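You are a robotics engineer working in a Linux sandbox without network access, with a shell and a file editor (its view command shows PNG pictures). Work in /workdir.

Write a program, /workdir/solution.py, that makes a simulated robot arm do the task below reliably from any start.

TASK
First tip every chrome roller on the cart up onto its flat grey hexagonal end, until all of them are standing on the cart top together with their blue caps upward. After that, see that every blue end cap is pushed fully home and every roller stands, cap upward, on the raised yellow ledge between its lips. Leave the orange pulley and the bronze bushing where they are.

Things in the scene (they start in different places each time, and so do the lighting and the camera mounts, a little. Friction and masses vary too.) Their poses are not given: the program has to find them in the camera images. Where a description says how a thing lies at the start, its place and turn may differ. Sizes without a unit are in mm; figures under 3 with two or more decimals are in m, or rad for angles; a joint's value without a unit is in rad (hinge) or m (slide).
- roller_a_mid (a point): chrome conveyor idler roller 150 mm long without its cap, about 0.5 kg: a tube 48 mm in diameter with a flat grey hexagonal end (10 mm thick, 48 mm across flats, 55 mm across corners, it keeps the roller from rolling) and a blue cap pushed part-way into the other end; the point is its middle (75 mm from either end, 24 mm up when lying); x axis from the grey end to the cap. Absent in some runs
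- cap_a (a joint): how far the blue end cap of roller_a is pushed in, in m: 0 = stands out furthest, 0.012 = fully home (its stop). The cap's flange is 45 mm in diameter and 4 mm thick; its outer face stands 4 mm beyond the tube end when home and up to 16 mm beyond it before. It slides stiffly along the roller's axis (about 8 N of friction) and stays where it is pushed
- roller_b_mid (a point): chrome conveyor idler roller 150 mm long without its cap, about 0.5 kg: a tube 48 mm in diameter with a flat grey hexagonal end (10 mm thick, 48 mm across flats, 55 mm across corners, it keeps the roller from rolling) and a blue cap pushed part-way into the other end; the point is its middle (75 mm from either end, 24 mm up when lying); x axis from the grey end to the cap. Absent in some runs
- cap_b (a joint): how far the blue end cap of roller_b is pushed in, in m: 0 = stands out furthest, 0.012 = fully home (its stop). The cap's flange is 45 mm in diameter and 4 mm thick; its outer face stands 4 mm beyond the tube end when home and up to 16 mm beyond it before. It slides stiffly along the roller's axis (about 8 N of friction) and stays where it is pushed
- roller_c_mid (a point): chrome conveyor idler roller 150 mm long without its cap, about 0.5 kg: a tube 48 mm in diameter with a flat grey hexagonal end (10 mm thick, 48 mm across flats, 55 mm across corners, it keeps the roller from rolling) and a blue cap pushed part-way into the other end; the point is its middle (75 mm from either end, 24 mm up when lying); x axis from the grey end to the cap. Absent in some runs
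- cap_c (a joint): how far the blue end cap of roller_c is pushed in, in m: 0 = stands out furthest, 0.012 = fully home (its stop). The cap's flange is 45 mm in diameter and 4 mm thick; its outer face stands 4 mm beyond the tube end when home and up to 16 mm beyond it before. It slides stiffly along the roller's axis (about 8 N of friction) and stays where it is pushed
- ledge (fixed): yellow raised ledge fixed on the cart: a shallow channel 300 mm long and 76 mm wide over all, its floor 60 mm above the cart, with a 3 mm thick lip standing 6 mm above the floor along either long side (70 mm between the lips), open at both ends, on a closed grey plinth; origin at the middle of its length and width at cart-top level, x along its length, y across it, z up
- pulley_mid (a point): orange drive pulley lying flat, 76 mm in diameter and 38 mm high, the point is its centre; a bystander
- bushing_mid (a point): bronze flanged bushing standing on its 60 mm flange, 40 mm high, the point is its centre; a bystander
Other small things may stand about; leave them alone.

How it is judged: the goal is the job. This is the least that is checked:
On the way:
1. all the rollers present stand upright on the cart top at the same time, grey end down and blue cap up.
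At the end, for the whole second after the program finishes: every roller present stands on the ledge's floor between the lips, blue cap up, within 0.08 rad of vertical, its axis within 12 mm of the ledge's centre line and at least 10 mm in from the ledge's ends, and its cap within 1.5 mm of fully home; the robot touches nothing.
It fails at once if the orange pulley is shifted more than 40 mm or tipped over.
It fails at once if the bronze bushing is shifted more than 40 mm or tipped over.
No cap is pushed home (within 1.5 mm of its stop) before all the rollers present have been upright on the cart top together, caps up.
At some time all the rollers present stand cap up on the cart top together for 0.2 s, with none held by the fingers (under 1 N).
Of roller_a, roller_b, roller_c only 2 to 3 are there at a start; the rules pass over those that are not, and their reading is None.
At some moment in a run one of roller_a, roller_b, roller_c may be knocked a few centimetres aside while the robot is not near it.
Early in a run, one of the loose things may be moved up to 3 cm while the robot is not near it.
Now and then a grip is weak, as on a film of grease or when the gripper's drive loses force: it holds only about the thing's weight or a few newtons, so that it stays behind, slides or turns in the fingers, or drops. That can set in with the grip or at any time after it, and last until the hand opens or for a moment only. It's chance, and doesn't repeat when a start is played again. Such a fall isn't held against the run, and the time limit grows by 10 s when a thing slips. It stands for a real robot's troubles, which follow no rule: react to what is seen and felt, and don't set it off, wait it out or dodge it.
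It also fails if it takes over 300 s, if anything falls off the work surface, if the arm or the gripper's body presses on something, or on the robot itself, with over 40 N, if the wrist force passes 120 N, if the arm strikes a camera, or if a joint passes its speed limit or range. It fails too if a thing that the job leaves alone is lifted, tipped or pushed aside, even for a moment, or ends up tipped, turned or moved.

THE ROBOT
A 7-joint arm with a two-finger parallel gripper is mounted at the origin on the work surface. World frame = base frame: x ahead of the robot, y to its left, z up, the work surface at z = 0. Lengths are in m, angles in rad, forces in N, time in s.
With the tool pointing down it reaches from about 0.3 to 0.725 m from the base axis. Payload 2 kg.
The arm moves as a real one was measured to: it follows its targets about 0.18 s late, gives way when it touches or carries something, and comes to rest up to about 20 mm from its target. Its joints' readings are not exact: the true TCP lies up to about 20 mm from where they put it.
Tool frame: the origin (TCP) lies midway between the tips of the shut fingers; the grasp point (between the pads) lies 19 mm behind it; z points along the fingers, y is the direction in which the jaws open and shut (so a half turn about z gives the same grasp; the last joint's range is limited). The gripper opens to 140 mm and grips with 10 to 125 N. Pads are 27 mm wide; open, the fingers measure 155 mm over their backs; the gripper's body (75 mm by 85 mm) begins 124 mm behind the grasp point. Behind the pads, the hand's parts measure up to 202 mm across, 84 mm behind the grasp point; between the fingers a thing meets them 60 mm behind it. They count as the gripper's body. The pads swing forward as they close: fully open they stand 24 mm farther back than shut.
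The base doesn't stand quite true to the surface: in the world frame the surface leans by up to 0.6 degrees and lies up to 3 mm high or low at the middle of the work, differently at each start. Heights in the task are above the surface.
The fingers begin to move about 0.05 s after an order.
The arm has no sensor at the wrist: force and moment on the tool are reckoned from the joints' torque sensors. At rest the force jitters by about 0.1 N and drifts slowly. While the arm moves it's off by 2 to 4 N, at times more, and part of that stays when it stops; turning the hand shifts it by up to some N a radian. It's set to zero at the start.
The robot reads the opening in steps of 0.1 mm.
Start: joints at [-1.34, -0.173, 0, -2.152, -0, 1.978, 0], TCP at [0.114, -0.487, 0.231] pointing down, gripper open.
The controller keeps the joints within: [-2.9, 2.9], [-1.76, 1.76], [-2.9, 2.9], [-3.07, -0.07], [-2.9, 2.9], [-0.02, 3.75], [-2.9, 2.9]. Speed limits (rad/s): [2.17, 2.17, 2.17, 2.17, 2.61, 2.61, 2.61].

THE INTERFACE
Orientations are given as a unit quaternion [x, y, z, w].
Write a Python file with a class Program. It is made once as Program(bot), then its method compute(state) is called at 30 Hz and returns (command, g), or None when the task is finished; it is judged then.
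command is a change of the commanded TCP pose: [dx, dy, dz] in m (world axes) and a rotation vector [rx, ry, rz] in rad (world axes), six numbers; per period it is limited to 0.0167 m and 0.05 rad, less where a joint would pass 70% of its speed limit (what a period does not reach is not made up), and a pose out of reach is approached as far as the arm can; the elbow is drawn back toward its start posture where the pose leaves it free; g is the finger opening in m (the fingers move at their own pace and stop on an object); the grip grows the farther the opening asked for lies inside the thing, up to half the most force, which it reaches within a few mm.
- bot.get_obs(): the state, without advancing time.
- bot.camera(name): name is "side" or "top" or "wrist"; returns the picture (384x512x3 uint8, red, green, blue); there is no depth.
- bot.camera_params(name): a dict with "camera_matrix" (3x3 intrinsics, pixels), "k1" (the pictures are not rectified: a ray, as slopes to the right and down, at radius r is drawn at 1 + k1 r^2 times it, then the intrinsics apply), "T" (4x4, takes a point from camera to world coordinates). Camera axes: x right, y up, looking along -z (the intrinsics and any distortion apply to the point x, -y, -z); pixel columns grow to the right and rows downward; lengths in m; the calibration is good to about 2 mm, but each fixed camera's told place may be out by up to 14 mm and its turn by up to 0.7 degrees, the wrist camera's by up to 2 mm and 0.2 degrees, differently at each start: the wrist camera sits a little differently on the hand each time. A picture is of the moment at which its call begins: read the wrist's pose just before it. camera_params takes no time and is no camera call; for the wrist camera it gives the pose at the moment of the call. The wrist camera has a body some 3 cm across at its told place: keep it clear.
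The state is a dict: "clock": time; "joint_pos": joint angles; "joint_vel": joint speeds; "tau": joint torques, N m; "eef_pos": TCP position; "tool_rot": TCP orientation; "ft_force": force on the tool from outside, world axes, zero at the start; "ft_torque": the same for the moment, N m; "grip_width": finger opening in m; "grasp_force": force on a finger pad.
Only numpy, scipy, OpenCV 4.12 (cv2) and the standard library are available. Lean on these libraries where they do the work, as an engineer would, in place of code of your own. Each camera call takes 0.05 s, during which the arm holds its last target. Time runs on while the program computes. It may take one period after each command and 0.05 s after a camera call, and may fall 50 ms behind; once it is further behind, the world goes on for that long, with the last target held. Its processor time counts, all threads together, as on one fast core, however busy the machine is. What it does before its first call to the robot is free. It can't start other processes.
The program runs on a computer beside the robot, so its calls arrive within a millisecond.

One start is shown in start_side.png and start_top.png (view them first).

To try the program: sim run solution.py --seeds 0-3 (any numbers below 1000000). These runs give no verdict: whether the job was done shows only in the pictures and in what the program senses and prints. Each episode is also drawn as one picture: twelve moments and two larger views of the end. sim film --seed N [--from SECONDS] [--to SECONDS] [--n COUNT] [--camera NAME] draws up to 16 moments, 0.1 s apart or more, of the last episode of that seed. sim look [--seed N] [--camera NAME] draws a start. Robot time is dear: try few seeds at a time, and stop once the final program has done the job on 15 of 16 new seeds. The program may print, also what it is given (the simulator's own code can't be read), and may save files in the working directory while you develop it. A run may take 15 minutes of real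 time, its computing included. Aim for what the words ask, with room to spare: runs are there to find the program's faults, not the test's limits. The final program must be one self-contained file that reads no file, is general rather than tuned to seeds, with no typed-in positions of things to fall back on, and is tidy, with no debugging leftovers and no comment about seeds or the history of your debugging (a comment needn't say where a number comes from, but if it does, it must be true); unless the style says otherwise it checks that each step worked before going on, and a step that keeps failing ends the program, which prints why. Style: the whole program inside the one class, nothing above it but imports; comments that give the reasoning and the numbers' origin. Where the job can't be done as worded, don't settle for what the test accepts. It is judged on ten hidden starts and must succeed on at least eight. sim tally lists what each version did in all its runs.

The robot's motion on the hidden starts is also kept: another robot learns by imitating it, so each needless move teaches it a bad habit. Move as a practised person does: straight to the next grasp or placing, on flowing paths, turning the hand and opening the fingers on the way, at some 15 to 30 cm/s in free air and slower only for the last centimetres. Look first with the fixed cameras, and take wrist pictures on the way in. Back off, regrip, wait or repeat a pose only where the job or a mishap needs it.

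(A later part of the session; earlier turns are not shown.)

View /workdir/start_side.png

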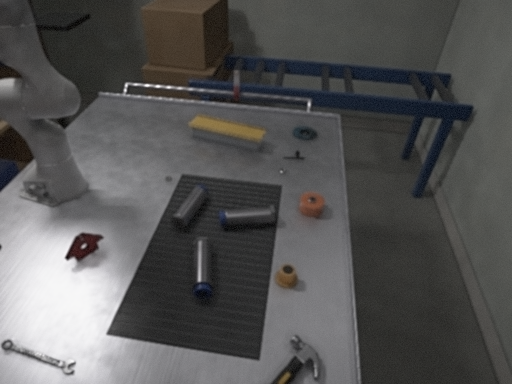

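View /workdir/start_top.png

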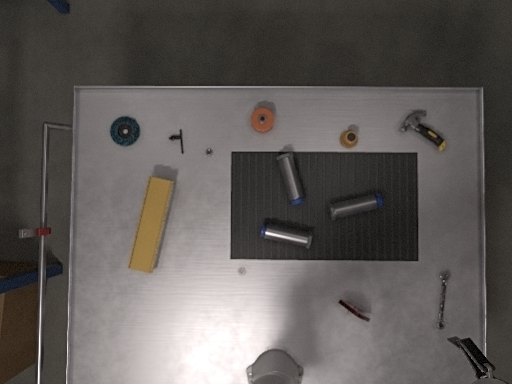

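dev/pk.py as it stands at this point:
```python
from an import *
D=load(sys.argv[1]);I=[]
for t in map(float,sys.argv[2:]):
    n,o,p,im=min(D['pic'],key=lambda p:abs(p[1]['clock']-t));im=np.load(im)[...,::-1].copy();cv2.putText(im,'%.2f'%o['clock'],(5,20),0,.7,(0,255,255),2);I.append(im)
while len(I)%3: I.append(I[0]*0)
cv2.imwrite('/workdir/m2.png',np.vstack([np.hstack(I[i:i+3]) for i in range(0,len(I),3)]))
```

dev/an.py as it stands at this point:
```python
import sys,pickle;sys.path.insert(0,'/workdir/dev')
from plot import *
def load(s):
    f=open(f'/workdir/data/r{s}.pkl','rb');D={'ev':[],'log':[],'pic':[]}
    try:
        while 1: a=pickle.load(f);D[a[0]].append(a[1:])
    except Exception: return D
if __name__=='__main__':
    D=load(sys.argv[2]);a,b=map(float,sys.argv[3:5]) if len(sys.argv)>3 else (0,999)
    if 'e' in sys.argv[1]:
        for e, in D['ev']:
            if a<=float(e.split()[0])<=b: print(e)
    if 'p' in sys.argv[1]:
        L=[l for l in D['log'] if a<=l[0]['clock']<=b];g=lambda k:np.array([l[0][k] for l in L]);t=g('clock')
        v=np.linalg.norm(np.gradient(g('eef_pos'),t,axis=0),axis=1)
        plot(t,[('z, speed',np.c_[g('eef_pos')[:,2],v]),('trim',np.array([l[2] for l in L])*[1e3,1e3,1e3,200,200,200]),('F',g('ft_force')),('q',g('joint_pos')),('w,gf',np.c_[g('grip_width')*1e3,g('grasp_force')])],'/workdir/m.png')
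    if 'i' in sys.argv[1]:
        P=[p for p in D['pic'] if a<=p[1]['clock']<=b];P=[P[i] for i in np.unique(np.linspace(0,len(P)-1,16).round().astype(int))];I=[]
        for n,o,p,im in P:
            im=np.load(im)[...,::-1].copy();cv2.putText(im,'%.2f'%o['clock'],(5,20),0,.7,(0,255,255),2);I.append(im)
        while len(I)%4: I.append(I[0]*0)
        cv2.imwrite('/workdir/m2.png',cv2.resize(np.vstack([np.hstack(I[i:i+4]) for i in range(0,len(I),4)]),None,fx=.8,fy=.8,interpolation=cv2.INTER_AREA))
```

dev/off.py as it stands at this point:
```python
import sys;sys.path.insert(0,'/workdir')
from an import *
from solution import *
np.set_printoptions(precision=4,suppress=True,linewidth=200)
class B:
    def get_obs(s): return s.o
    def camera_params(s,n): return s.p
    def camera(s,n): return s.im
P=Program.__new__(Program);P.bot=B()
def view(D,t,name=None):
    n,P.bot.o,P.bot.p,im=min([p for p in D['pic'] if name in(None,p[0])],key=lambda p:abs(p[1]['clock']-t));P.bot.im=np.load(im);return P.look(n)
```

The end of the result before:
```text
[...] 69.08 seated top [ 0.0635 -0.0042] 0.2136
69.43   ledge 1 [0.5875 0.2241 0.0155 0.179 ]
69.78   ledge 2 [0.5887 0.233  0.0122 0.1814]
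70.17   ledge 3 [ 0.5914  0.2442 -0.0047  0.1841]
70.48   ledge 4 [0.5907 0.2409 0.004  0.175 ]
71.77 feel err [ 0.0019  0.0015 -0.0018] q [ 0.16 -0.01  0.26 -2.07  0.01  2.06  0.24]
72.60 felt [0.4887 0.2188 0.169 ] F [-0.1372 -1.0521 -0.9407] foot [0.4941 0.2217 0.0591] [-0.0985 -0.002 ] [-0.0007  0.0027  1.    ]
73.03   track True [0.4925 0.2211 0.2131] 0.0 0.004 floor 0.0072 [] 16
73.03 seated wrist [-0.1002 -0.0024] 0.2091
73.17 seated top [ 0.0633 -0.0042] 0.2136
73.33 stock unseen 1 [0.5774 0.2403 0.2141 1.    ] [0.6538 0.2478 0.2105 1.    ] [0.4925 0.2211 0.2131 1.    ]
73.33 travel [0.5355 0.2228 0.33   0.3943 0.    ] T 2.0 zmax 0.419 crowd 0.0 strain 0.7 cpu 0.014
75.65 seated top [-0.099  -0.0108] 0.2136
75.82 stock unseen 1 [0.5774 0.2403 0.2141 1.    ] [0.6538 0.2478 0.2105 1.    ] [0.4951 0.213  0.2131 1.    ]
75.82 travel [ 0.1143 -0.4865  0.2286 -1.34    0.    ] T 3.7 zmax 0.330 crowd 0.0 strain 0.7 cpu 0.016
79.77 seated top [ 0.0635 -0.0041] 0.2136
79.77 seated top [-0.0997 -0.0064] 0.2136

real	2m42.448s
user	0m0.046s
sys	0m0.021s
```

```bash
cd /workdir; python3 dev/pk.py 14 10.17 49.58 49.93 52.55 54.45 73.1 73.2 75.5 79.7; python3 dev/an.py p 14 46 57; python3 dev/an.py e 13 50 70 | grep -v held; cd dev; python3 - <<'E'
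from off import *
D=load(14)
for a,b in((11.1,11.9),(21.8,22.6),(49.8,52.4),(55,55.5)):
  for l in D['log'][::2]:
    s=l[0]
    if a<s['clock']<b: print('%.2f'%s['clock'],round(s['grip_width'],4),round(s['grasp_force'],1),s['ft_force'].round(1),s['eef_pos'],l[1],Rotation.from_quat(s['tool_rot']).as_matrix()[:2,2])
  print()
E
```

View /workdir/m2.png

```text
50.72 felt [ 0.5167 -0.3489  0.1604] F [-2.3639  0.1254 20.889 ]
52.32 grip err [-0.0037  0.0021  0.0011] F [ 1.9414  0.7036 -0.2412]
52.62 gripped 0.046092 63 F [ 3.4132 -1.9528 -3.9662]
53.12 travel [ 0.4367  0.2653  0.1805 -0.132   0.0061] T 2.9 zmax 0.202 crowd 0.7 strain 0.6 cpu 0.020
55.02   ledge 1 [ 0.5345  0.2512  0.0024 -0.1143]
55.40   ledge 2 [ 0.5349  0.2569 -0.0045 -0.1128]
55.78   ledge 3 [ 0.5347  0.2595 -0.0076 -0.1104]
56.10   ledge 4 [ 0.5338  0.2576 -0.0038 -0.1276]
57.95 feel err [ 0.0003  0.002  -0.0003] q [ 0.3  -0.1   0.25 -2.2   0.03  2.09  0.65]
58.65 felt [0.4286 0.2654 0.1712] F [ 0.0507 -1.0798  2.8959] foot [0.4344 0.2661 0.0593] [-0.0997 -0.0042] [0.0025 0.0063 1.    ]
59.08   track True [0.4323 0.2667 0.2164] 0.0 0.004 floor 0.0066 [] 16
59.08 seated wrist [-0.1019 -0.004 ] 0.2203
59.38 stock unseen 1 [0.4323 0.2667 0.2164 1.    ] [0.5955 0.2443 0.2152 1.    ] [0.5227 0.2661 0.2138 1.    ]
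59.38 travel [0.5366 0.2202 0.33   0.3894 0.    ] T 2.1 zmax 0.421 crowd 0.0 strain 0.7 cpu 0.014
61.90 stock unseen 1 [0.4323 0.2667 0.2164 1.    ] [0.5955 0.2443 0.2152 1.    ] [0.5227 0.2661 0.2138 1.    ]
61.90 travel [ 0.1143 -0.4865  0.2286 -1.34    0.    ] T 3.7 zmax 0.330 crowd 0.0 strain 0.7 cpu 0.014
65.85 seated top [-0.1013 -0.0024] 0.214
66.02 stock unseen 2 [0.433  0.2681 0.2164 1.    ] [0.5955 0.2443 0.2152 1.    ] [0.5227 0.2661 0.2138 1.    ]
66.02 RECOVER
67.10 seated top [-0.1013 -0.0024] 0.214
67.27 stock unseen 2 [0.4331 0.2681 0.2164 1.    ] [0.5955 0.2443 0.2152 1.    ] [0.5227 0.2661 0.2138 1.    ]
67.27 travel [0.5366 0.2202 0.33   0.3894 0.    ] T 3.7 zmax 0.330 crowd 0.0 strain 0.7 cpu 0.016
11.13 0.0533 0.7 [-0.8  1.8 -0.7] [ 0.644  -0.0569  0.0159] [ 0.6382 -0.0576  0.0191 -0.9948 -0.7679] [ 0.3808 -0.586 ]
11.20 0.0457 62.4 [-0.6  0.9 -4. ] [ 0.6456 -0.0559  0.0169] [ 0.6382 -0.0576  0.0191 -0.9948 -0.7679] [ 0.3843 -0.5855]
11.27 0.0457 62.7 [-1.6  1.2 -2.6] [ 0.6457 -0.0557  0.0169] [ 0.6382 -0.0576  0.0194 -0.9948 -0.7679] [ 0.3851 -0.5863]
11.33 0.0457 62.6 [-1.9  1.1 -3.5] [ 0.6459 -0.0557  0.017 ] [ 0.6382 -0.0576  0.0218 -0.9948 -0.7679] [ 0.386  -0.5869]
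11.40 0.0455 61.3 [-1.1  0.9 -3.2] [ 0.6462 -0.0559  0.0172] [ 0.6382 -0.0576  0.0266 -0.9948 -0.7679] [ 0.3867 -0.5873]
11.47 0.0455 60.7 [-0.6  1.2 -4.6] [ 0.6461 -0.0563  0.0175] [ 0.6382 -0.0576  0.0338 -0.9948 -0.7679] [ 0.3853 -0.5869]
11.53 0.0455 59.0 [-0.9  0.4 -4.6] [ 0.6458 -0.0567  0.0182] [ 0.6382 -0.0576  0.0434 -0.9948 -0.7679] [ 0.3824 -0.5865]
11.60 0.0455 54.4 [ 0.3  0.5 -5.1] [ 0.6457 -0.0573  0.0205] [ 0.6379 -0.0573  0.0554 -0.9962 -0.7628] [ 0.3796 -0.5865]
11.67 0.0455 47.0 [-0.1 -0.4 -6.2] [ 0.6461 -0.0575  0.025 ] [ 0.637  -0.0567  0.069  -1.0002 -0.7473] [ 0.3776 -0.5859]
11.73 0.045 44.9 [-0.4 -0.6 -6. ] [ 0.6471 -0.0571  0.0323] [ 0.6355 -0.0556  0.0806 -1.0068 -0.7215] [ 0.3758 -0.5838]
11.80 0.0399 51.6 [-5.8  0.7 15.3] [ 0.6493 -0.0577  0.045 ] [ 0.6377 -0.0572  0.0595 -0.9971 -0.7592] [ 0.3743 -0.5831]
11.87 0.0385 0.0 [-0.1  0.6 -0.2] [ 0.6523 -0.0599  0.0661] [ 0.6377 -0.0572  0.0595 -0.9971 -0.7592] [ 0.3723 -0.5827]

21.82 0.0615 0.0 [1.1 0.6 0.2] [ 0.6152 -0.2301  0.0217] [ 0.6123 -0.2297  0.025  -0.7854 -0.3491] [ 0.2428 -0.2396]
21.88 0.0455 39.5 [3.7 0.4 6.2] [ 0.6161 -0.2302  0.0225] [ 0.6123 -0.2297  0.025  -0.7854 -0.3491] [ 0.2443 -0.2405]
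21.95 0.0444 64.9 [0.3 1.6 0.9] [ 0.6168 -0.2303  0.0229] [ 0.6123 -0.2297  0.025  -0.7854 -0.3491] [ 0.2458 -0.2407]
22.02 0.0444 64.8 [-0.2  2.2  0.9] [ 0.6168 -0.2303  0.0229] [ 0.6123 -0.2297  0.0262 -0.7854 -0.3491] [ 0.2458 -0.2408]
22.08 0.0444 64.5 [ 1.3  1.3 -1.3] [ 0.6168 -0.2303  0.0229] [ 0.6123 -0.2297  0.0298 -0.7854 -0.3491] [ 0.2457 -0.2409]
22.15 0.0444 64.3 [ 1.5  1.1 -3.2] [ 0.6168 -0.2304  0.0231] [ 0.6123 -0.2297  0.0358 -0.7854 -0.3491] [ 0.2459 -0.241 ]
22.22 0.0457 40.6 [ 1.3  1.5 -4. ] [ 0.617  -0.2304  0.0234] [ 0.6123 -0.2297  0.0442 -0.7854 -0.3491] [ 0.2464 -0.2411]
22.28 0.0457 37.6 [ 0.2  0.6 -3.8] [ 0.6178 -0.2306  0.0253] [ 0.6122 -0.2296  0.055  -0.7861 -0.348 ] [ 0.2489 -0.2412]
22.35 0.0457 34.1 [ 0.3  0.  -3.5] [ 0.6188 -0.2313  0.0293] [ 0.6118 -0.2294  0.0682 -0.792  -0.339 ] [ 0.2518 -0.2418]
22.42 0.0457 17.9 [-1.5  0.9 -0.3] [ 0.6199 -0.2326  0.0365] [ 0.611  -0.229   0.0811 -0.8037 -0.3212] [ 0.255  -0.2434]
22.48 0.0377 0.9 [0.2 0.  0.3] [ 0.6224 -0.2355  0.0499] [ 0.6121 -0.2296  0.0587 -0.7873 -0.3462] [ 0.2596 -0.2467]
22.55 0.0384 0.0 [-0.7  0.6 -1.8] [ 0.6225 -0.2379  0.0659] [ 0.6121 -0.2296  0.0587 -0.7873 -0.3462] [ 0.2532 -0.2471]

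49.83 0.0461 63.2 [ 0.9  0.2 -6.1] [0.5667 0.2114 0.2037] [0.5729 0.2328 0.1914 0.1769 0.0057] [0.0061 0.0089]
49.90 0.0461 63.2 [ 1.2  1.  -6.9] [0.5671 0.2214 0.2015] [0.5728 0.2346 0.1874 0.1791 0.0058] [0.0048 0.0083]
50.02 0.0461 63.2 [-0.   2.  -6.3] [0.5669 0.2343 0.1956] [0.5728 0.2346 0.1855 0.178  0.0058] [-0.0005  0.0067]
50.08 0.0461 63.2 [ 0.5  1.9 -5.6] [0.5664 0.2382 0.1916] [0.5729 0.2344 0.1863 0.174  0.0058] [-0.0055  0.0052]
50.15 0.0461 63.2 [-1.1  0.9 -6.7] [0.5663 0.2397 0.188 ] [0.573  0.2341 0.1874 0.1683 0.0058] [-0.01    0.0034]
50.22 0.0461 63.2 [-1.3  0.9 -6.5] [0.5673 0.2391 0.1852] [0.573  0.234  0.188  0.1652 0.0058] [-0.0129  0.0013]
50.28 0.0461 63.2 [-0.1  0.7 -5.7] [0.5693 0.2372 0.1835] [0.573  0.234  0.1882 0.1647 0.0058] [-0.0139 -0.0003]
50.35 0.0461 63.2 [ 0.3  0.3 -7.6] [0.5719 0.2347 0.1831] [0.573  0.234  0.1882 0.1647 0.0058] [-0.0131 -0.0011]
50.42 0.0461 63.2 [-0.1  1.1 -7.4] [0.5743 0.2322 0.1838] [0.573  0.234  0.1882 0.1647 0.0058] [-0.0107 -0.0015]
50.48 0.0461 63.2 [-0.4  0.4 -7. ] [0.5764 0.2306 0.1852] [0.573  0.234  0.1882 0.1647 0.0058] [-0.0075 -0.0015]
50.55 0.0461 63.2 [-0.9 -0.6 -7. ] [0.578  0.2304 0.1866] [0.573  0.234  0.1882 0.1647 0.0058] [-0.0043 -0.0013]
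50.62 0.0461 63.2 [-1.  -0.7 -7.5] [0.5787 0.2315 0.1877] [0.573  0.234  0.1882 0.1647 0.0058] [-0.0018 -0.0011]
50.68 0.0461 63.2 [-0.5 -0.9 -8.3] [0.5784 0.2335 0.1882] [0.573  0.234  0.1882 0.1647 0.0058] [-0.0006 -0.0012]
50.75 0.0461 63.2 [-1.2 -0.7 -8.4] [0.5775 0.2358 0.1882] [0.573  0.234  0.1882 0.1647 0.0058] [-0.0004 -0.0017]
50.82 0.0461 63.2 [-0.4  0.1 -7.4] [0.5767 0.2378 0.1881] [0.573  0.234  0.1882 0.1647 0.0058] [-0.0002 -0.0024]
50.88 0.0461 63.2 [-0.9  0.1 -7.6] [0.5761 0.2389 0.188 ] [0.573  0.234  0.1882 0.1647 0.0058] [-0.0001 -0.0032]
50.95 0.0461 63.2 [-0.9  0.6 -8.1] [0.5761 0.2388 0.1879] [0.573  0.234  0.1882 0.1647 0.0058] [-0.0001 -0.0043]
51.02 0.0461 63.2 [-0.4  0.1 -8.1] [0.5764 0.2374 0.1878] [0.573  0.234  0.1882 0.1647 0.0058] [-0.0004 -0.0056]
51.08 0.0461 63.2 [ 0.2  1.1 -8. ] [0.577  0.2351 0.1876] [0.573  0.234  0.1882 0.1647 0.0058] [-0.0009 -0.0071]
51.15 0.0461 63.2 [ 0.8  0.6 -7.6] [0.5777 0.2327 0.1874] [0.573  0.234  0.1882 0.1647 0.0058] [-0.0013 -0.0084]
51.22 0.0461 63.2 [ 0.4  0.8 -7.3] [0.5783 0.2307 0.1873] [0.573  0.234  0.1882 0.1647 0.0058] [-0.0016 -0.0096]
51.28 0.0461 63.2 [ 1.2  0.8 -7.4] [0.5786 0.2296 0.1873] [0.573  0.234  0.1882 0.1647 0.0058] [-0.0017 -0.0102]
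51.35 0.0461 63.2 [ 1.1  0.7 -7.6] [0.5784 0.2299 0.1875] [0.573  0.234  0.1882 0.1647 0.0058] [-0.0019 -0.0097]
51.42 0.0461 63.2 [ 0.9 -0.2 -7.2] [0.5777 0.2314 0.1878] [0.573  0.234  0.1882 0.1647 0.0058] [-0.0023 -0.0082]
51.48 0.0461 63.2 [ 1.6 -0.2 -7. ] [0.5767 0.2336 0.1883] [0.573  0.234  0.1882 0.1647 0.0058] [-0.0028 -0.0062]
51.55 0.0461 63.2 [ 1.9  0.5 -7.1] [0.5757 0.2359 0.1888] [0.573  0.234  0.1865 0.1647 0.0058] [-0.0032 -0.0045]
51.62 0.0461 63.2 [ 1.5  0.3 -7. ] [0.5748 0.2375 0.1892] [0.573  0.234  0.1832 0.1647 0.0058] [-0.0034 -0.0033]
51.68 0.0461 63.2 [ 1.6  0.9 -7.1] [0.5741 0.238  0.1893] [0.573  0.234  0.1798 0.1647 0.0058] [-0.0038 -0.0031]
51.75 0.0461 63.2 [ 1.2  1.3 -7. ] [0.5732 0.2371 0.1885] [0.573  0.234  0.1765 0.1647 0.0058] [-0.0055 -0.0042]
51.82 0.0461 63.2 [ 2.4  1.  -7. ] [0.5721 0.2353 0.1867] [0.573  0.234  0.1732 0.1647 0.0058] [-0.0088 -0.0065]
51.88 0.0461 63.2 [ 1.7  0.7 -6.9] [0.5706 0.2329 0.1842] [0.573  0.234  0.1698 0.1647 0.0058] [-0.0134 -0.0093]
51.95 0.0461 63.2 [ 0.6  0.6 -7.8] [0.5687 0.2305 0.1814] [0.573  0.234  0.1665 0.1647 0.0058] [-0.0186 -0.0123]
52.02 0.0461 63.2 [ 0.1  0.4 -6. ] [0.5669 0.2287 0.1786] [0.573  0.234  0.1632 0.1647 0.0058] [-0.0235 -0.0148]
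52.08 0.0461 63.2 [ 0.7  0.9 -5.1] [0.5658 0.228  0.1759] [0.573  0.234  0.1598 0.1647 0.0058] [-0.0251 -0.0154]
52.15 0.0461 63.8 [-0.9  0.5 -0.2] [0.5661 0.2284 0.1748] [0.573  0.234  0.1582 0.1647 0.0058] [-0.0227 -0.0144]
52.22 0.056 0.0 [-1.   1.2  0.9] [0.5672 0.2297 0.1743] [0.573  0.234  0.1582 0.1647 0.0058] [-0.0184 -0.012 ]
52.28 0.0726 0.5 [0.2 1.6 0.5] [0.5687 0.2319 0.173 ] [0.573  0.234  0.1584 0.1647 0.0058] [-0.012  -0.0074]
52.35 0.0871 0.0 [-0.4  0.   1. ] [0.5688 0.2328 0.1709] [0.573  0.234  0.1608 0.1647 0.0058] [-0.0093 -0.0064]

55.03 0.0615 0.1 [ 0.6  2.4 -1.2] [0.5747 0.2466 0.1626] [0.5762 0.2472 0.1672 0.1647 0.    ] [-0.0195 -0.0036]
55.10 0.0504 58.9 [ 0.2  2.5 -4.8] [0.5756 0.2456 0.1635] [0.5762 0.2472 0.1672 0.1647 0.    ] [-0.0171 -0.0043]
55.17 0.0502 59.3 [ 0.   2.  -3.2] [0.5756 0.2455 0.1635] [0.5762 0.2472 0.1672 0.1647 0.    ] [-0.0173 -0.004 ]
55.23 0.0504 59.8 [-0.2  1.5 -2.4] [0.5755 0.2457 0.1635] [0.5762 0.2472 0.1672 0.1647 0.    ] [-0.0172 -0.0042]
55.30 0.0504 59.8 [-0.5  1.9 -2.3] [0.5755 0.2456 0.1635] [0.5762 0.2472 0.1672 0.1647 0.    ] [-0.0171 -0.0044]
55.37 0.0504 59.8 [-0.6  1.7 -2.2] [0.5755 0.2457 0.1635] [0.5762 0.2472 0.1672 0.1647 0.    ] [-0.0171 -0.0046]
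55.43 0.0504 59.8 [-0.6  1.8 -1.9] [0.5755 0.2457 0.1635] [0.5762 0.2472 0.1672 0.1647 0.    ] [-0.017  -0.0048]
```

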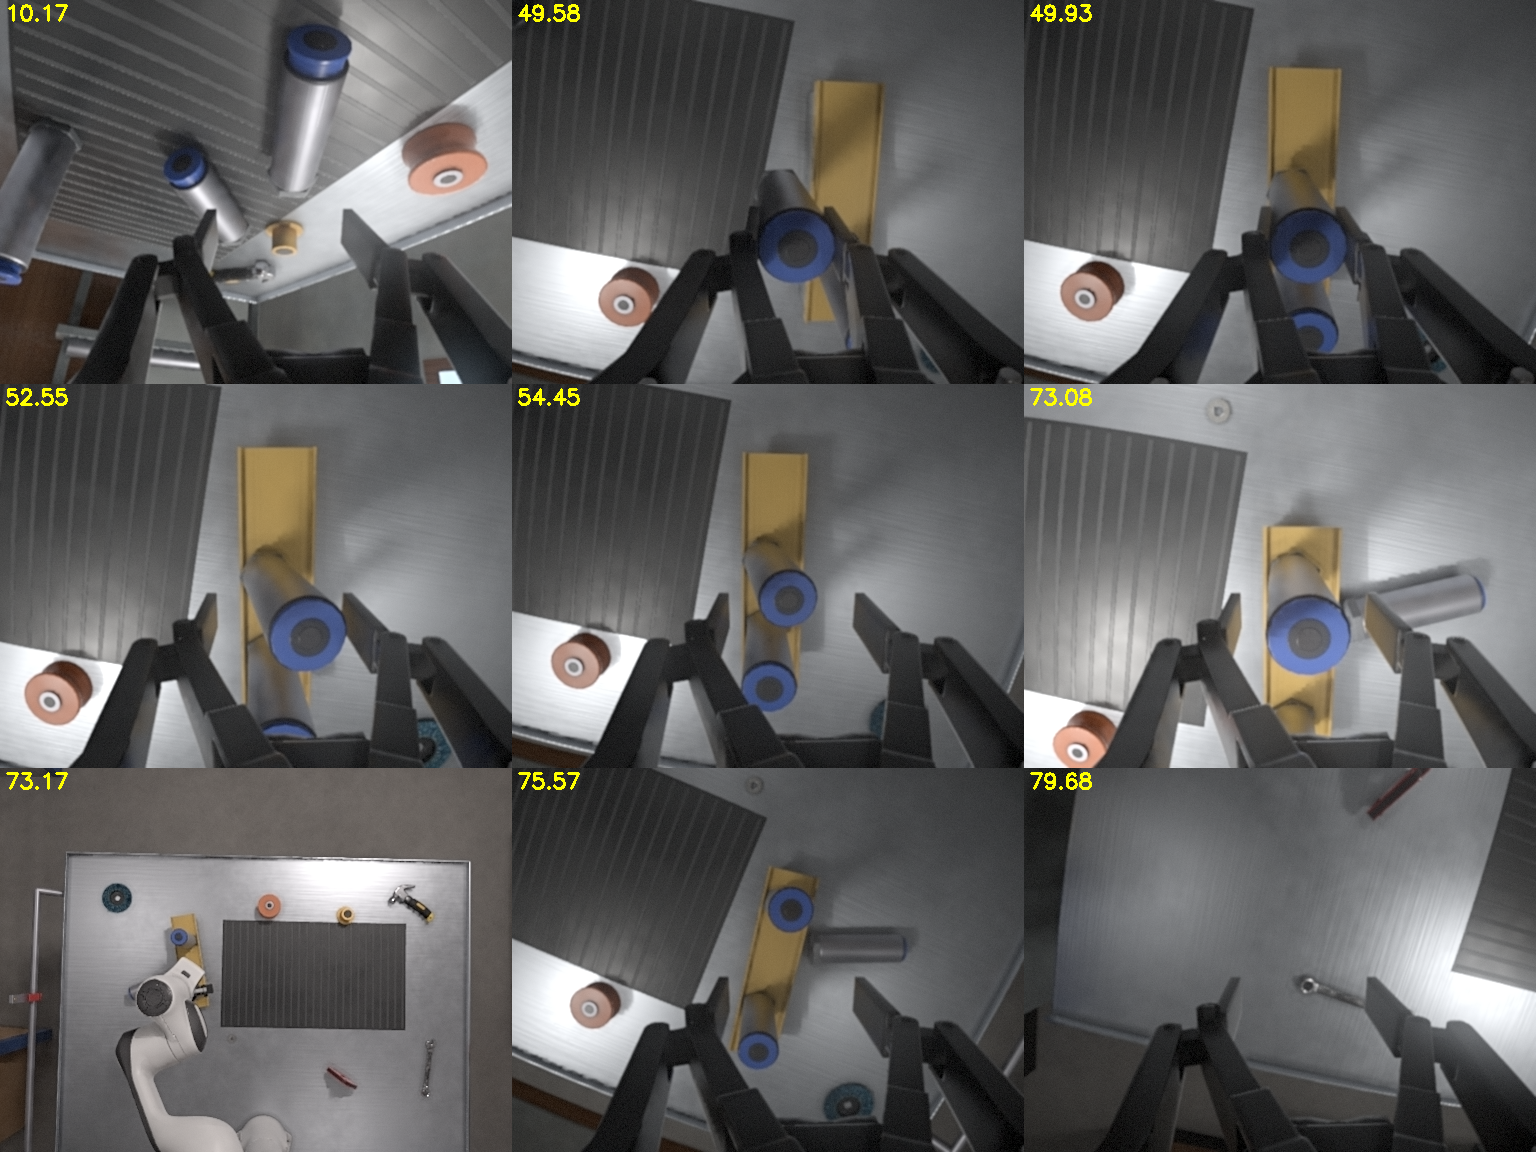

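```bash
cd /workdir; sim film --seed 14 --from 61.5 --to 69 --n 12 --camera side; cd dev; python3 - <<'E'
from off import *
I=[]
for s,t,n in((13,65.9,'top'),(13,66,'side'),(13,61.7,'wrist'),(14,79.8,'top'),(14,79.8,'side'),(14,75.7,'top')):
    v=view(load(s),t,n);im=v.rgb[...,::-1]
    I.append(im if n=='wrist' else cv2.resize(im[70:262,80:336] if n=='top' else im[50:242,130:386],None,fx=2,fy=2,interpolation=cv2.INTER_CUBIC))
cv2.imwrite('../m2.png',np.vstack([np.hstack(I[:3]),np.hstack(I[3:])]))
E
cat > fr.py <<'E'
from off import *
from scipy.ndimage import gaussian_filter1d as gf
X=[];Y=[];S=[]
for s in(13,14,15):
    L=load(s)['log'];t=np.array([l[0]['clock'] for l in L]);g=lambda k:np.array([l[0][k] for l in L])
    q=g('joint_pos');tau=g('tau')
    print(s,np.abs(q).max(0))
L,_=pickle.load(open('../data/probe1.pkl','rb'))
sets=[([l[0] for l in L],np.array([l[1] for l in L]),Rotation.from_quat([l[2] for l in L]))]
L=load(2)['log'];sets.append(([l[0] for l in L[1:]],np.array([l[1][:3]+l[2][:3] for l in L[:-1]]),Rotation.from_rotvec([l[2][3:] for l in L[:-1]])*Rotation.from_matrix([P.frames(l[1]) for l in L[:-1]])))
for st,c,R in sets:
    g=lambda k:np.array([s[k] for s in st]);t=g('clock');q=g('joint_pos');v=g('joint_vel');a=gf(np.gradient(v,t,axis=0),1.5,axis=0)
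    J=P.kinematics(q)[1];e=gf(np.c_[c-g('eef_pos'),(R*Rotation.from_quat(g('tool_rot')).inv()).as_rotvec()],1.5,axis=0)
    s=np.zeros_like(q)
    for i in range(1,len(q)): s[i]=np.clip(s[i-1]+(q[i]-q[i-1])/.002,-1,1)
    held=(g('grasp_force')>30)*1.;W=np.array([1,1,1,.2,.2,.2]);v=gf(v,1.5,axis=0)
    Xi=np.concatenate([J*v[:,None],J*a[:,None],J*s[:,None],J*(held[:,None]*J[:,2])[:,None],np.tile(np.eye(6),(len(q),1,1))],2)*W[:,None]
    ok=(g('ft_force')[:,2]+5*held<2.5)&(np.abs(v).max(1)<.6)
    X.append(Xi[ok]);Y.append((e*W)[ok]);S.append(np.abs(v).max(1)[ok]<.2)
X,Y,S=map(np.concatenate,(X,Y,S))
for name,cols in(('all',np.r_[0:34]),('nofric',np.r_[0:14,21:34]),('noacc',np.r_[0:7,14:34])):
    k=np.linalg.lstsq(X[...,cols].reshape(-1,len(cols)),Y.ravel(),rcond=None)[0];r=Y-X[...,cols]@k
    print(name,r[S].std(0)*1e3);print(k[:-6].reshape(-1,7),k[-6:])
E
python3 fr.py
```

View /workdir/m2.png

```text
picture: /workdir/pics/part_0_14.png
13 [1.34   0.7068 0.5241 2.7736 1.7059 2.5705 2.4677]
14 [1.34   0.7665 0.5131 2.5872 1.3656 2.9596 2.4797]
15 [1.34   0.9158 0.6909 2.7908 1.4853 3.103  2.3525]
all [3.6335 3.1197 4.0003 1.9214 2.5903 1.9778]
[[ 0.1745  0.207   0.1796  0.2198  0.2115  0.2241  0.2059]
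 [ 0.0199  0.0227  0.0141  0.0216  0.0104  0.0172  0.0142]
 [ 0.0007  0.0006  0.0011  0.001   0.0054  0.0062  0.0093]
 [ 0.      0.0311 -0.0072 -0.0123  0.1508  0.0581  0.    ]] [-0.0021  0.0014  0.003   0.0031  0.0034 -0.    ]
nofric [3.8704 3.2733 3.9905 2.2519 2.8528 2.495 ]
[[ 0.1785  0.2114  0.1865  0.2253  0.2333  0.2474  0.2327]
 [ 0.0198  0.0232  0.0138  0.0223  0.0102  0.0165  0.0133]
 [-0.      0.0324 -0.0016 -0.0141  0.1739  0.0655  0.    ]] [-0.0022  0.0014  0.003   0.0036  0.0035  0.    ]
noacc [3.7895 3.6484 6.2173 1.9386 2.562  2.1425]
[[ 0.1714  0.2061  0.2083  0.2212  0.2146  0.224   0.2064]
 [ 0.0001 -0.0005 -0.0014  0.0013  0.0049  0.0087  0.0094]
 [-0.      0.0352 -0.0003 -0.0139  0.1392  0.0304  0.    ]] [-0.001   0.0016  0.0035  0.003   0.0027  0.0003]
```

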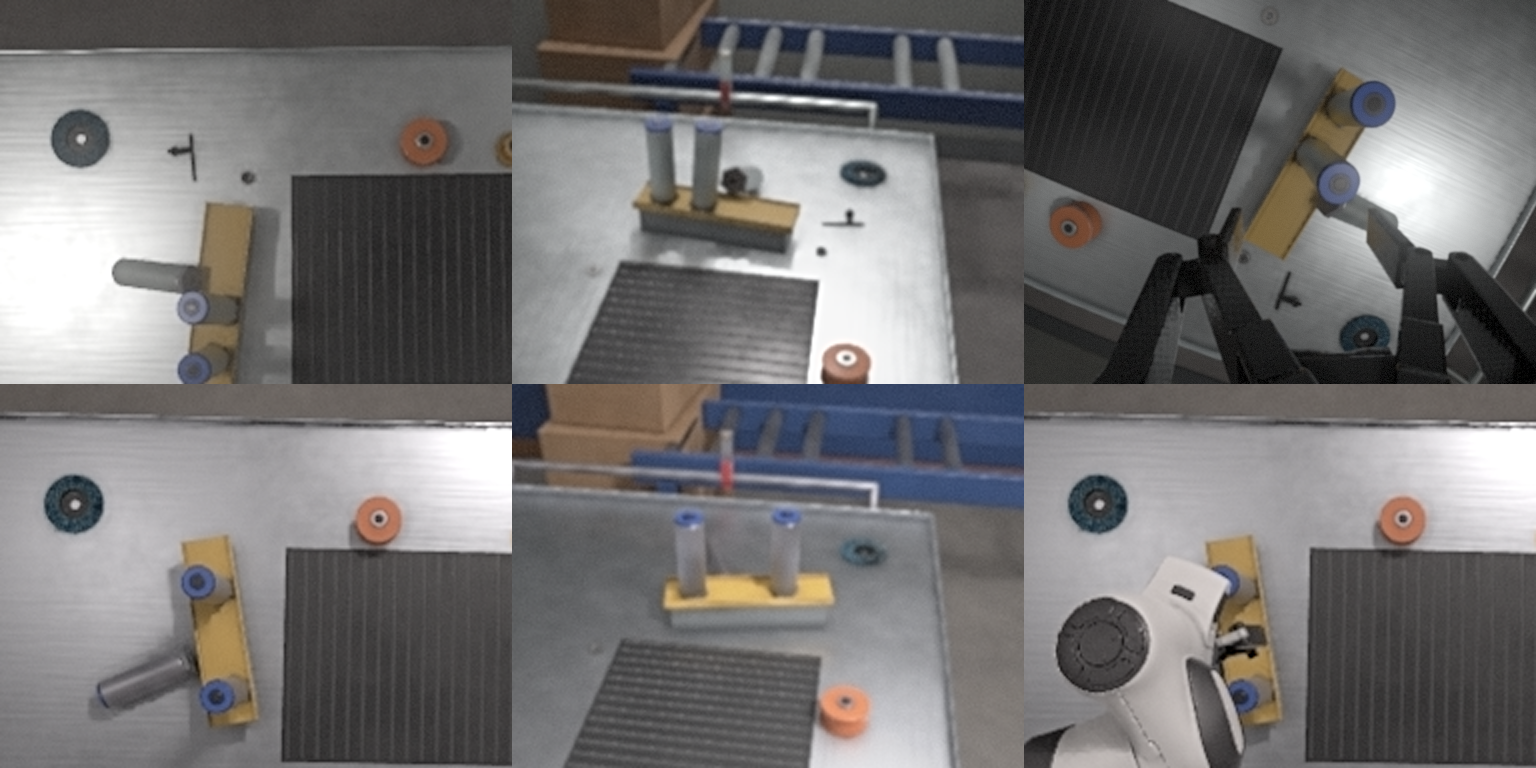

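View /workdir/pics/part_0_14.png

```bash
cd /workdir; python3 dev/an.py e 13 28 50 | grep -v -e held -e ledge -e track; cd dev;  python3 - <<'E'
from off import *
D=load(14)
for l in D['log'][::2]:
    s=l[0]
    if 61.4<s['clock']<62.8: print('%.2f'%s['clock'],round(s['grip_width'],4),round(s['grasp_force'],1),s['ft_force'].round(1),s['eef_pos'],l[1])
E
```

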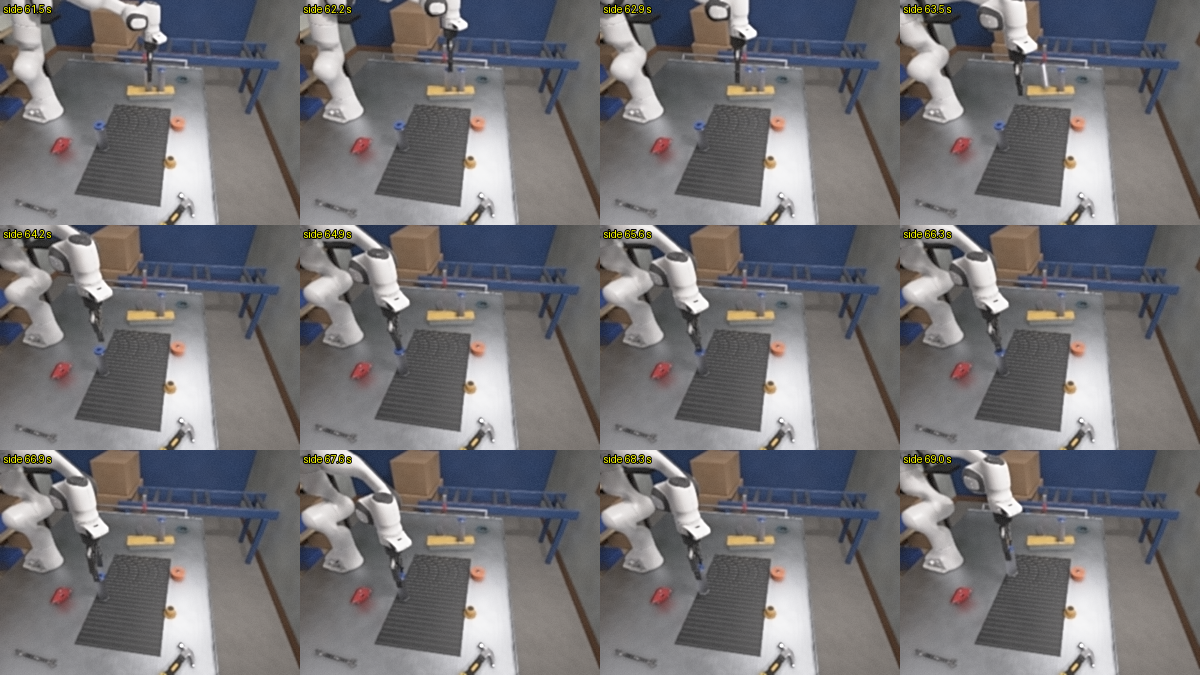

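```text
29.23 grip err [-0.0038  0.0004  0.0048] F [1.7343 0.6551 0.0531]
29.53 gripped 0.046092 62 F [ 3.3802 -0.4114 -5.1065]
30.03 travel [ 0.5912  0.2606  0.1815 -0.1189  0.0116] T 2.0 zmax 0.200 crowd 0.7 strain 0.6 cpu 0.016
32.92 feel err [-0.001  -0.0018  0.0021] q [ 0.3   0.28  0.1  -1.68 -0.02  1.95  0.54]
33.75 felt [0.5913 0.2415 0.1713] F [ 0.5011 -1.6085  3.261 ] foot [0.5963 0.2426 0.0602] [ 0.0652 -0.0028] [-0.0056  0.0046  1.    ]
34.18 seated wrist [ 0.0641 -0.0011] 0.2121
34.40 stock unseen 0 [ 0.5057 -0.3497  0.1678  1.    ] [0.5955 0.2443 0.2152 1.    ] [ 0.5318 -0.199   0.1671  1.    ]
34.40 travel [ 0.5318 -0.199   0.1821 -0.1379  0.    ] T 2.4 zmax 0.231 crowd 0.1 strain 0.4 cpu 0.012
37.03 feel err [-0.0023 -0.0033 -0.0003] q [-0.14  0.08 -0.24 -1.98  0.02  2.05 -0.24]
38.30 felt [ 0.5332 -0.2065  0.1605] F [-2.6872  0.5364 19.1925]
39.87 grip err [-0.0031  0.0017  0.0049] F [ 1.6731 -0.2161 -0.5928]
40.17 gripped 0.046092 63 F [ 3.3481 -0.5863 -3.8361]
40.67 travel [ 0.5152  0.2541  0.1806 -0.1379  0.0109] T 2.3 zmax 0.202 crowd 0.7 strain 0.4 cpu 0.016
44.65 feel err [ 0.0024 -0.0002  0.0001] q [ 0.28  0.09  0.18 -1.95 -0.02  2.03  0.61]
45.32 felt [0.5051 0.2499 0.1762] F [ 1.8547 -1.846   3.1853] foot [0.51   0.2498 0.0635] [-0.0224 -0.0083] [0.0116 0.0132 0.9998]
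45.75 seated wrist [-0.0119  0.0095] 0.2115
46.05 stock unseen 0 [ 0.5057 -0.3497  0.1678  1.    ] [0.5955 0.2443 0.2152 1.    ] [0.5227 0.2661 0.2138 1.    ]
46.05 travel [ 0.5057 -0.3497  0.1828 -0.132   0.    ] T 3.0 zmax 0.240 crowd 0.9 strain 0.6 cpu 0.012
49.35 feel err [-0.0005 -0.0031 -0.0003] q [-0.33  0.25 -0.3  -1.75  0.08  1.97 -0.51]
61.42 0.088 0.0 [-0.3  0.5 -0.5] [0.5773 0.2366 0.1522] [0.5751 0.2352 0.1515 0.1615 0.0113]
61.48 0.088 0.0 [-0.3  1.5 -1. ] [0.5769 0.2365 0.1506] [0.5752 0.2352 0.1596 0.1615 0.0113]
61.65 0.088 0.0 [-0.   0.4  0.2] [0.5784 0.2371 0.1529] [0.5753 0.2352 0.175  0.1615 0.0113]
61.82 0.088 0.0 [-2.4  1.5 -0.7] [0.5819 0.2385 0.1597] [0.5755 0.2353 0.1981 0.1615 0.0113]
61.88 0.088 0.0 [-0.4  1.1 -1.4] [0.5834 0.239  0.1646] [0.5752 0.2341 0.2081 0.1615 0.0112]
61.95 0.088 0.0 [-0.5  0.7 -1.5] [0.5834 0.239  0.1726] [0.5742 0.2307 0.2159 0.1615 0.0112]
62.02 0.088 0.0 [-1.5  0.4 -1.2] [0.5835 0.2387 0.1846] [0.5724 0.225  0.2213 0.1615 0.011 ]
62.08 0.088 0.0 [ 0.5  0.8 -0.3] [0.5837 0.2379 0.1982] [0.57   0.217  0.2244 0.1615 0.0108]
62.15 0.088 0.0 [ 1.5  0.3 -0.1] [0.5835 0.2356 0.2107] [0.5667 0.2067 0.2253 0.1615 0.0105]
62.22 0.088 0.0 [ 1.7  1.2 -0.6] [0.5825 0.2312 0.2207] [0.5628 0.1941 0.2255 0.1615 0.0102]
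62.28 0.088 0.0 [ 1.2  1.  -0.2] [0.5814 0.2246 0.2281] [0.5581 0.1792 0.2256 0.1615 0.0099]
62.35 0.088 0.0 [-0.7  3.1  1.2] [0.5809 0.2157 0.2326] [0.5528 0.1623 0.2258 0.1615 0.0094]
62.42 0.088 0.0 [1.2 3.3 0.3] [0.5796 0.2037 0.234 ] [0.5474 0.1451 0.2261 0.1615 0.009 ]
62.48 0.088 0.0 [0.8 1.  0.7] [0.5764 0.1885 0.2333] [0.542  0.128  0.2263 0.1615 0.0086]
62.55 0.088 0.0 [ 1.4  1.1 -1.8] [0.5717 0.1707 0.232 ] [0.5366 0.1108 0.2265 0.1615 0.0081]
62.62 0.088 0.0 [ 1.3  2.5 -1.1] [0.5661 0.1517 0.2309] [0.5313 0.0936 0.2267 0.1615 0.0077]
62.68 0.088 0.0 [ 1.1  1.1 -1.5] [0.5598 0.1325 0.2306] [0.5259 0.0765 0.2269 0.1615 0.0073]
62.75 0.0857 0.0 [ 1.6  1.  -0.8] [0.553  0.1136 0.231 ] [0.5205 0.0593 0.2271 0.1615 0.0068]
```

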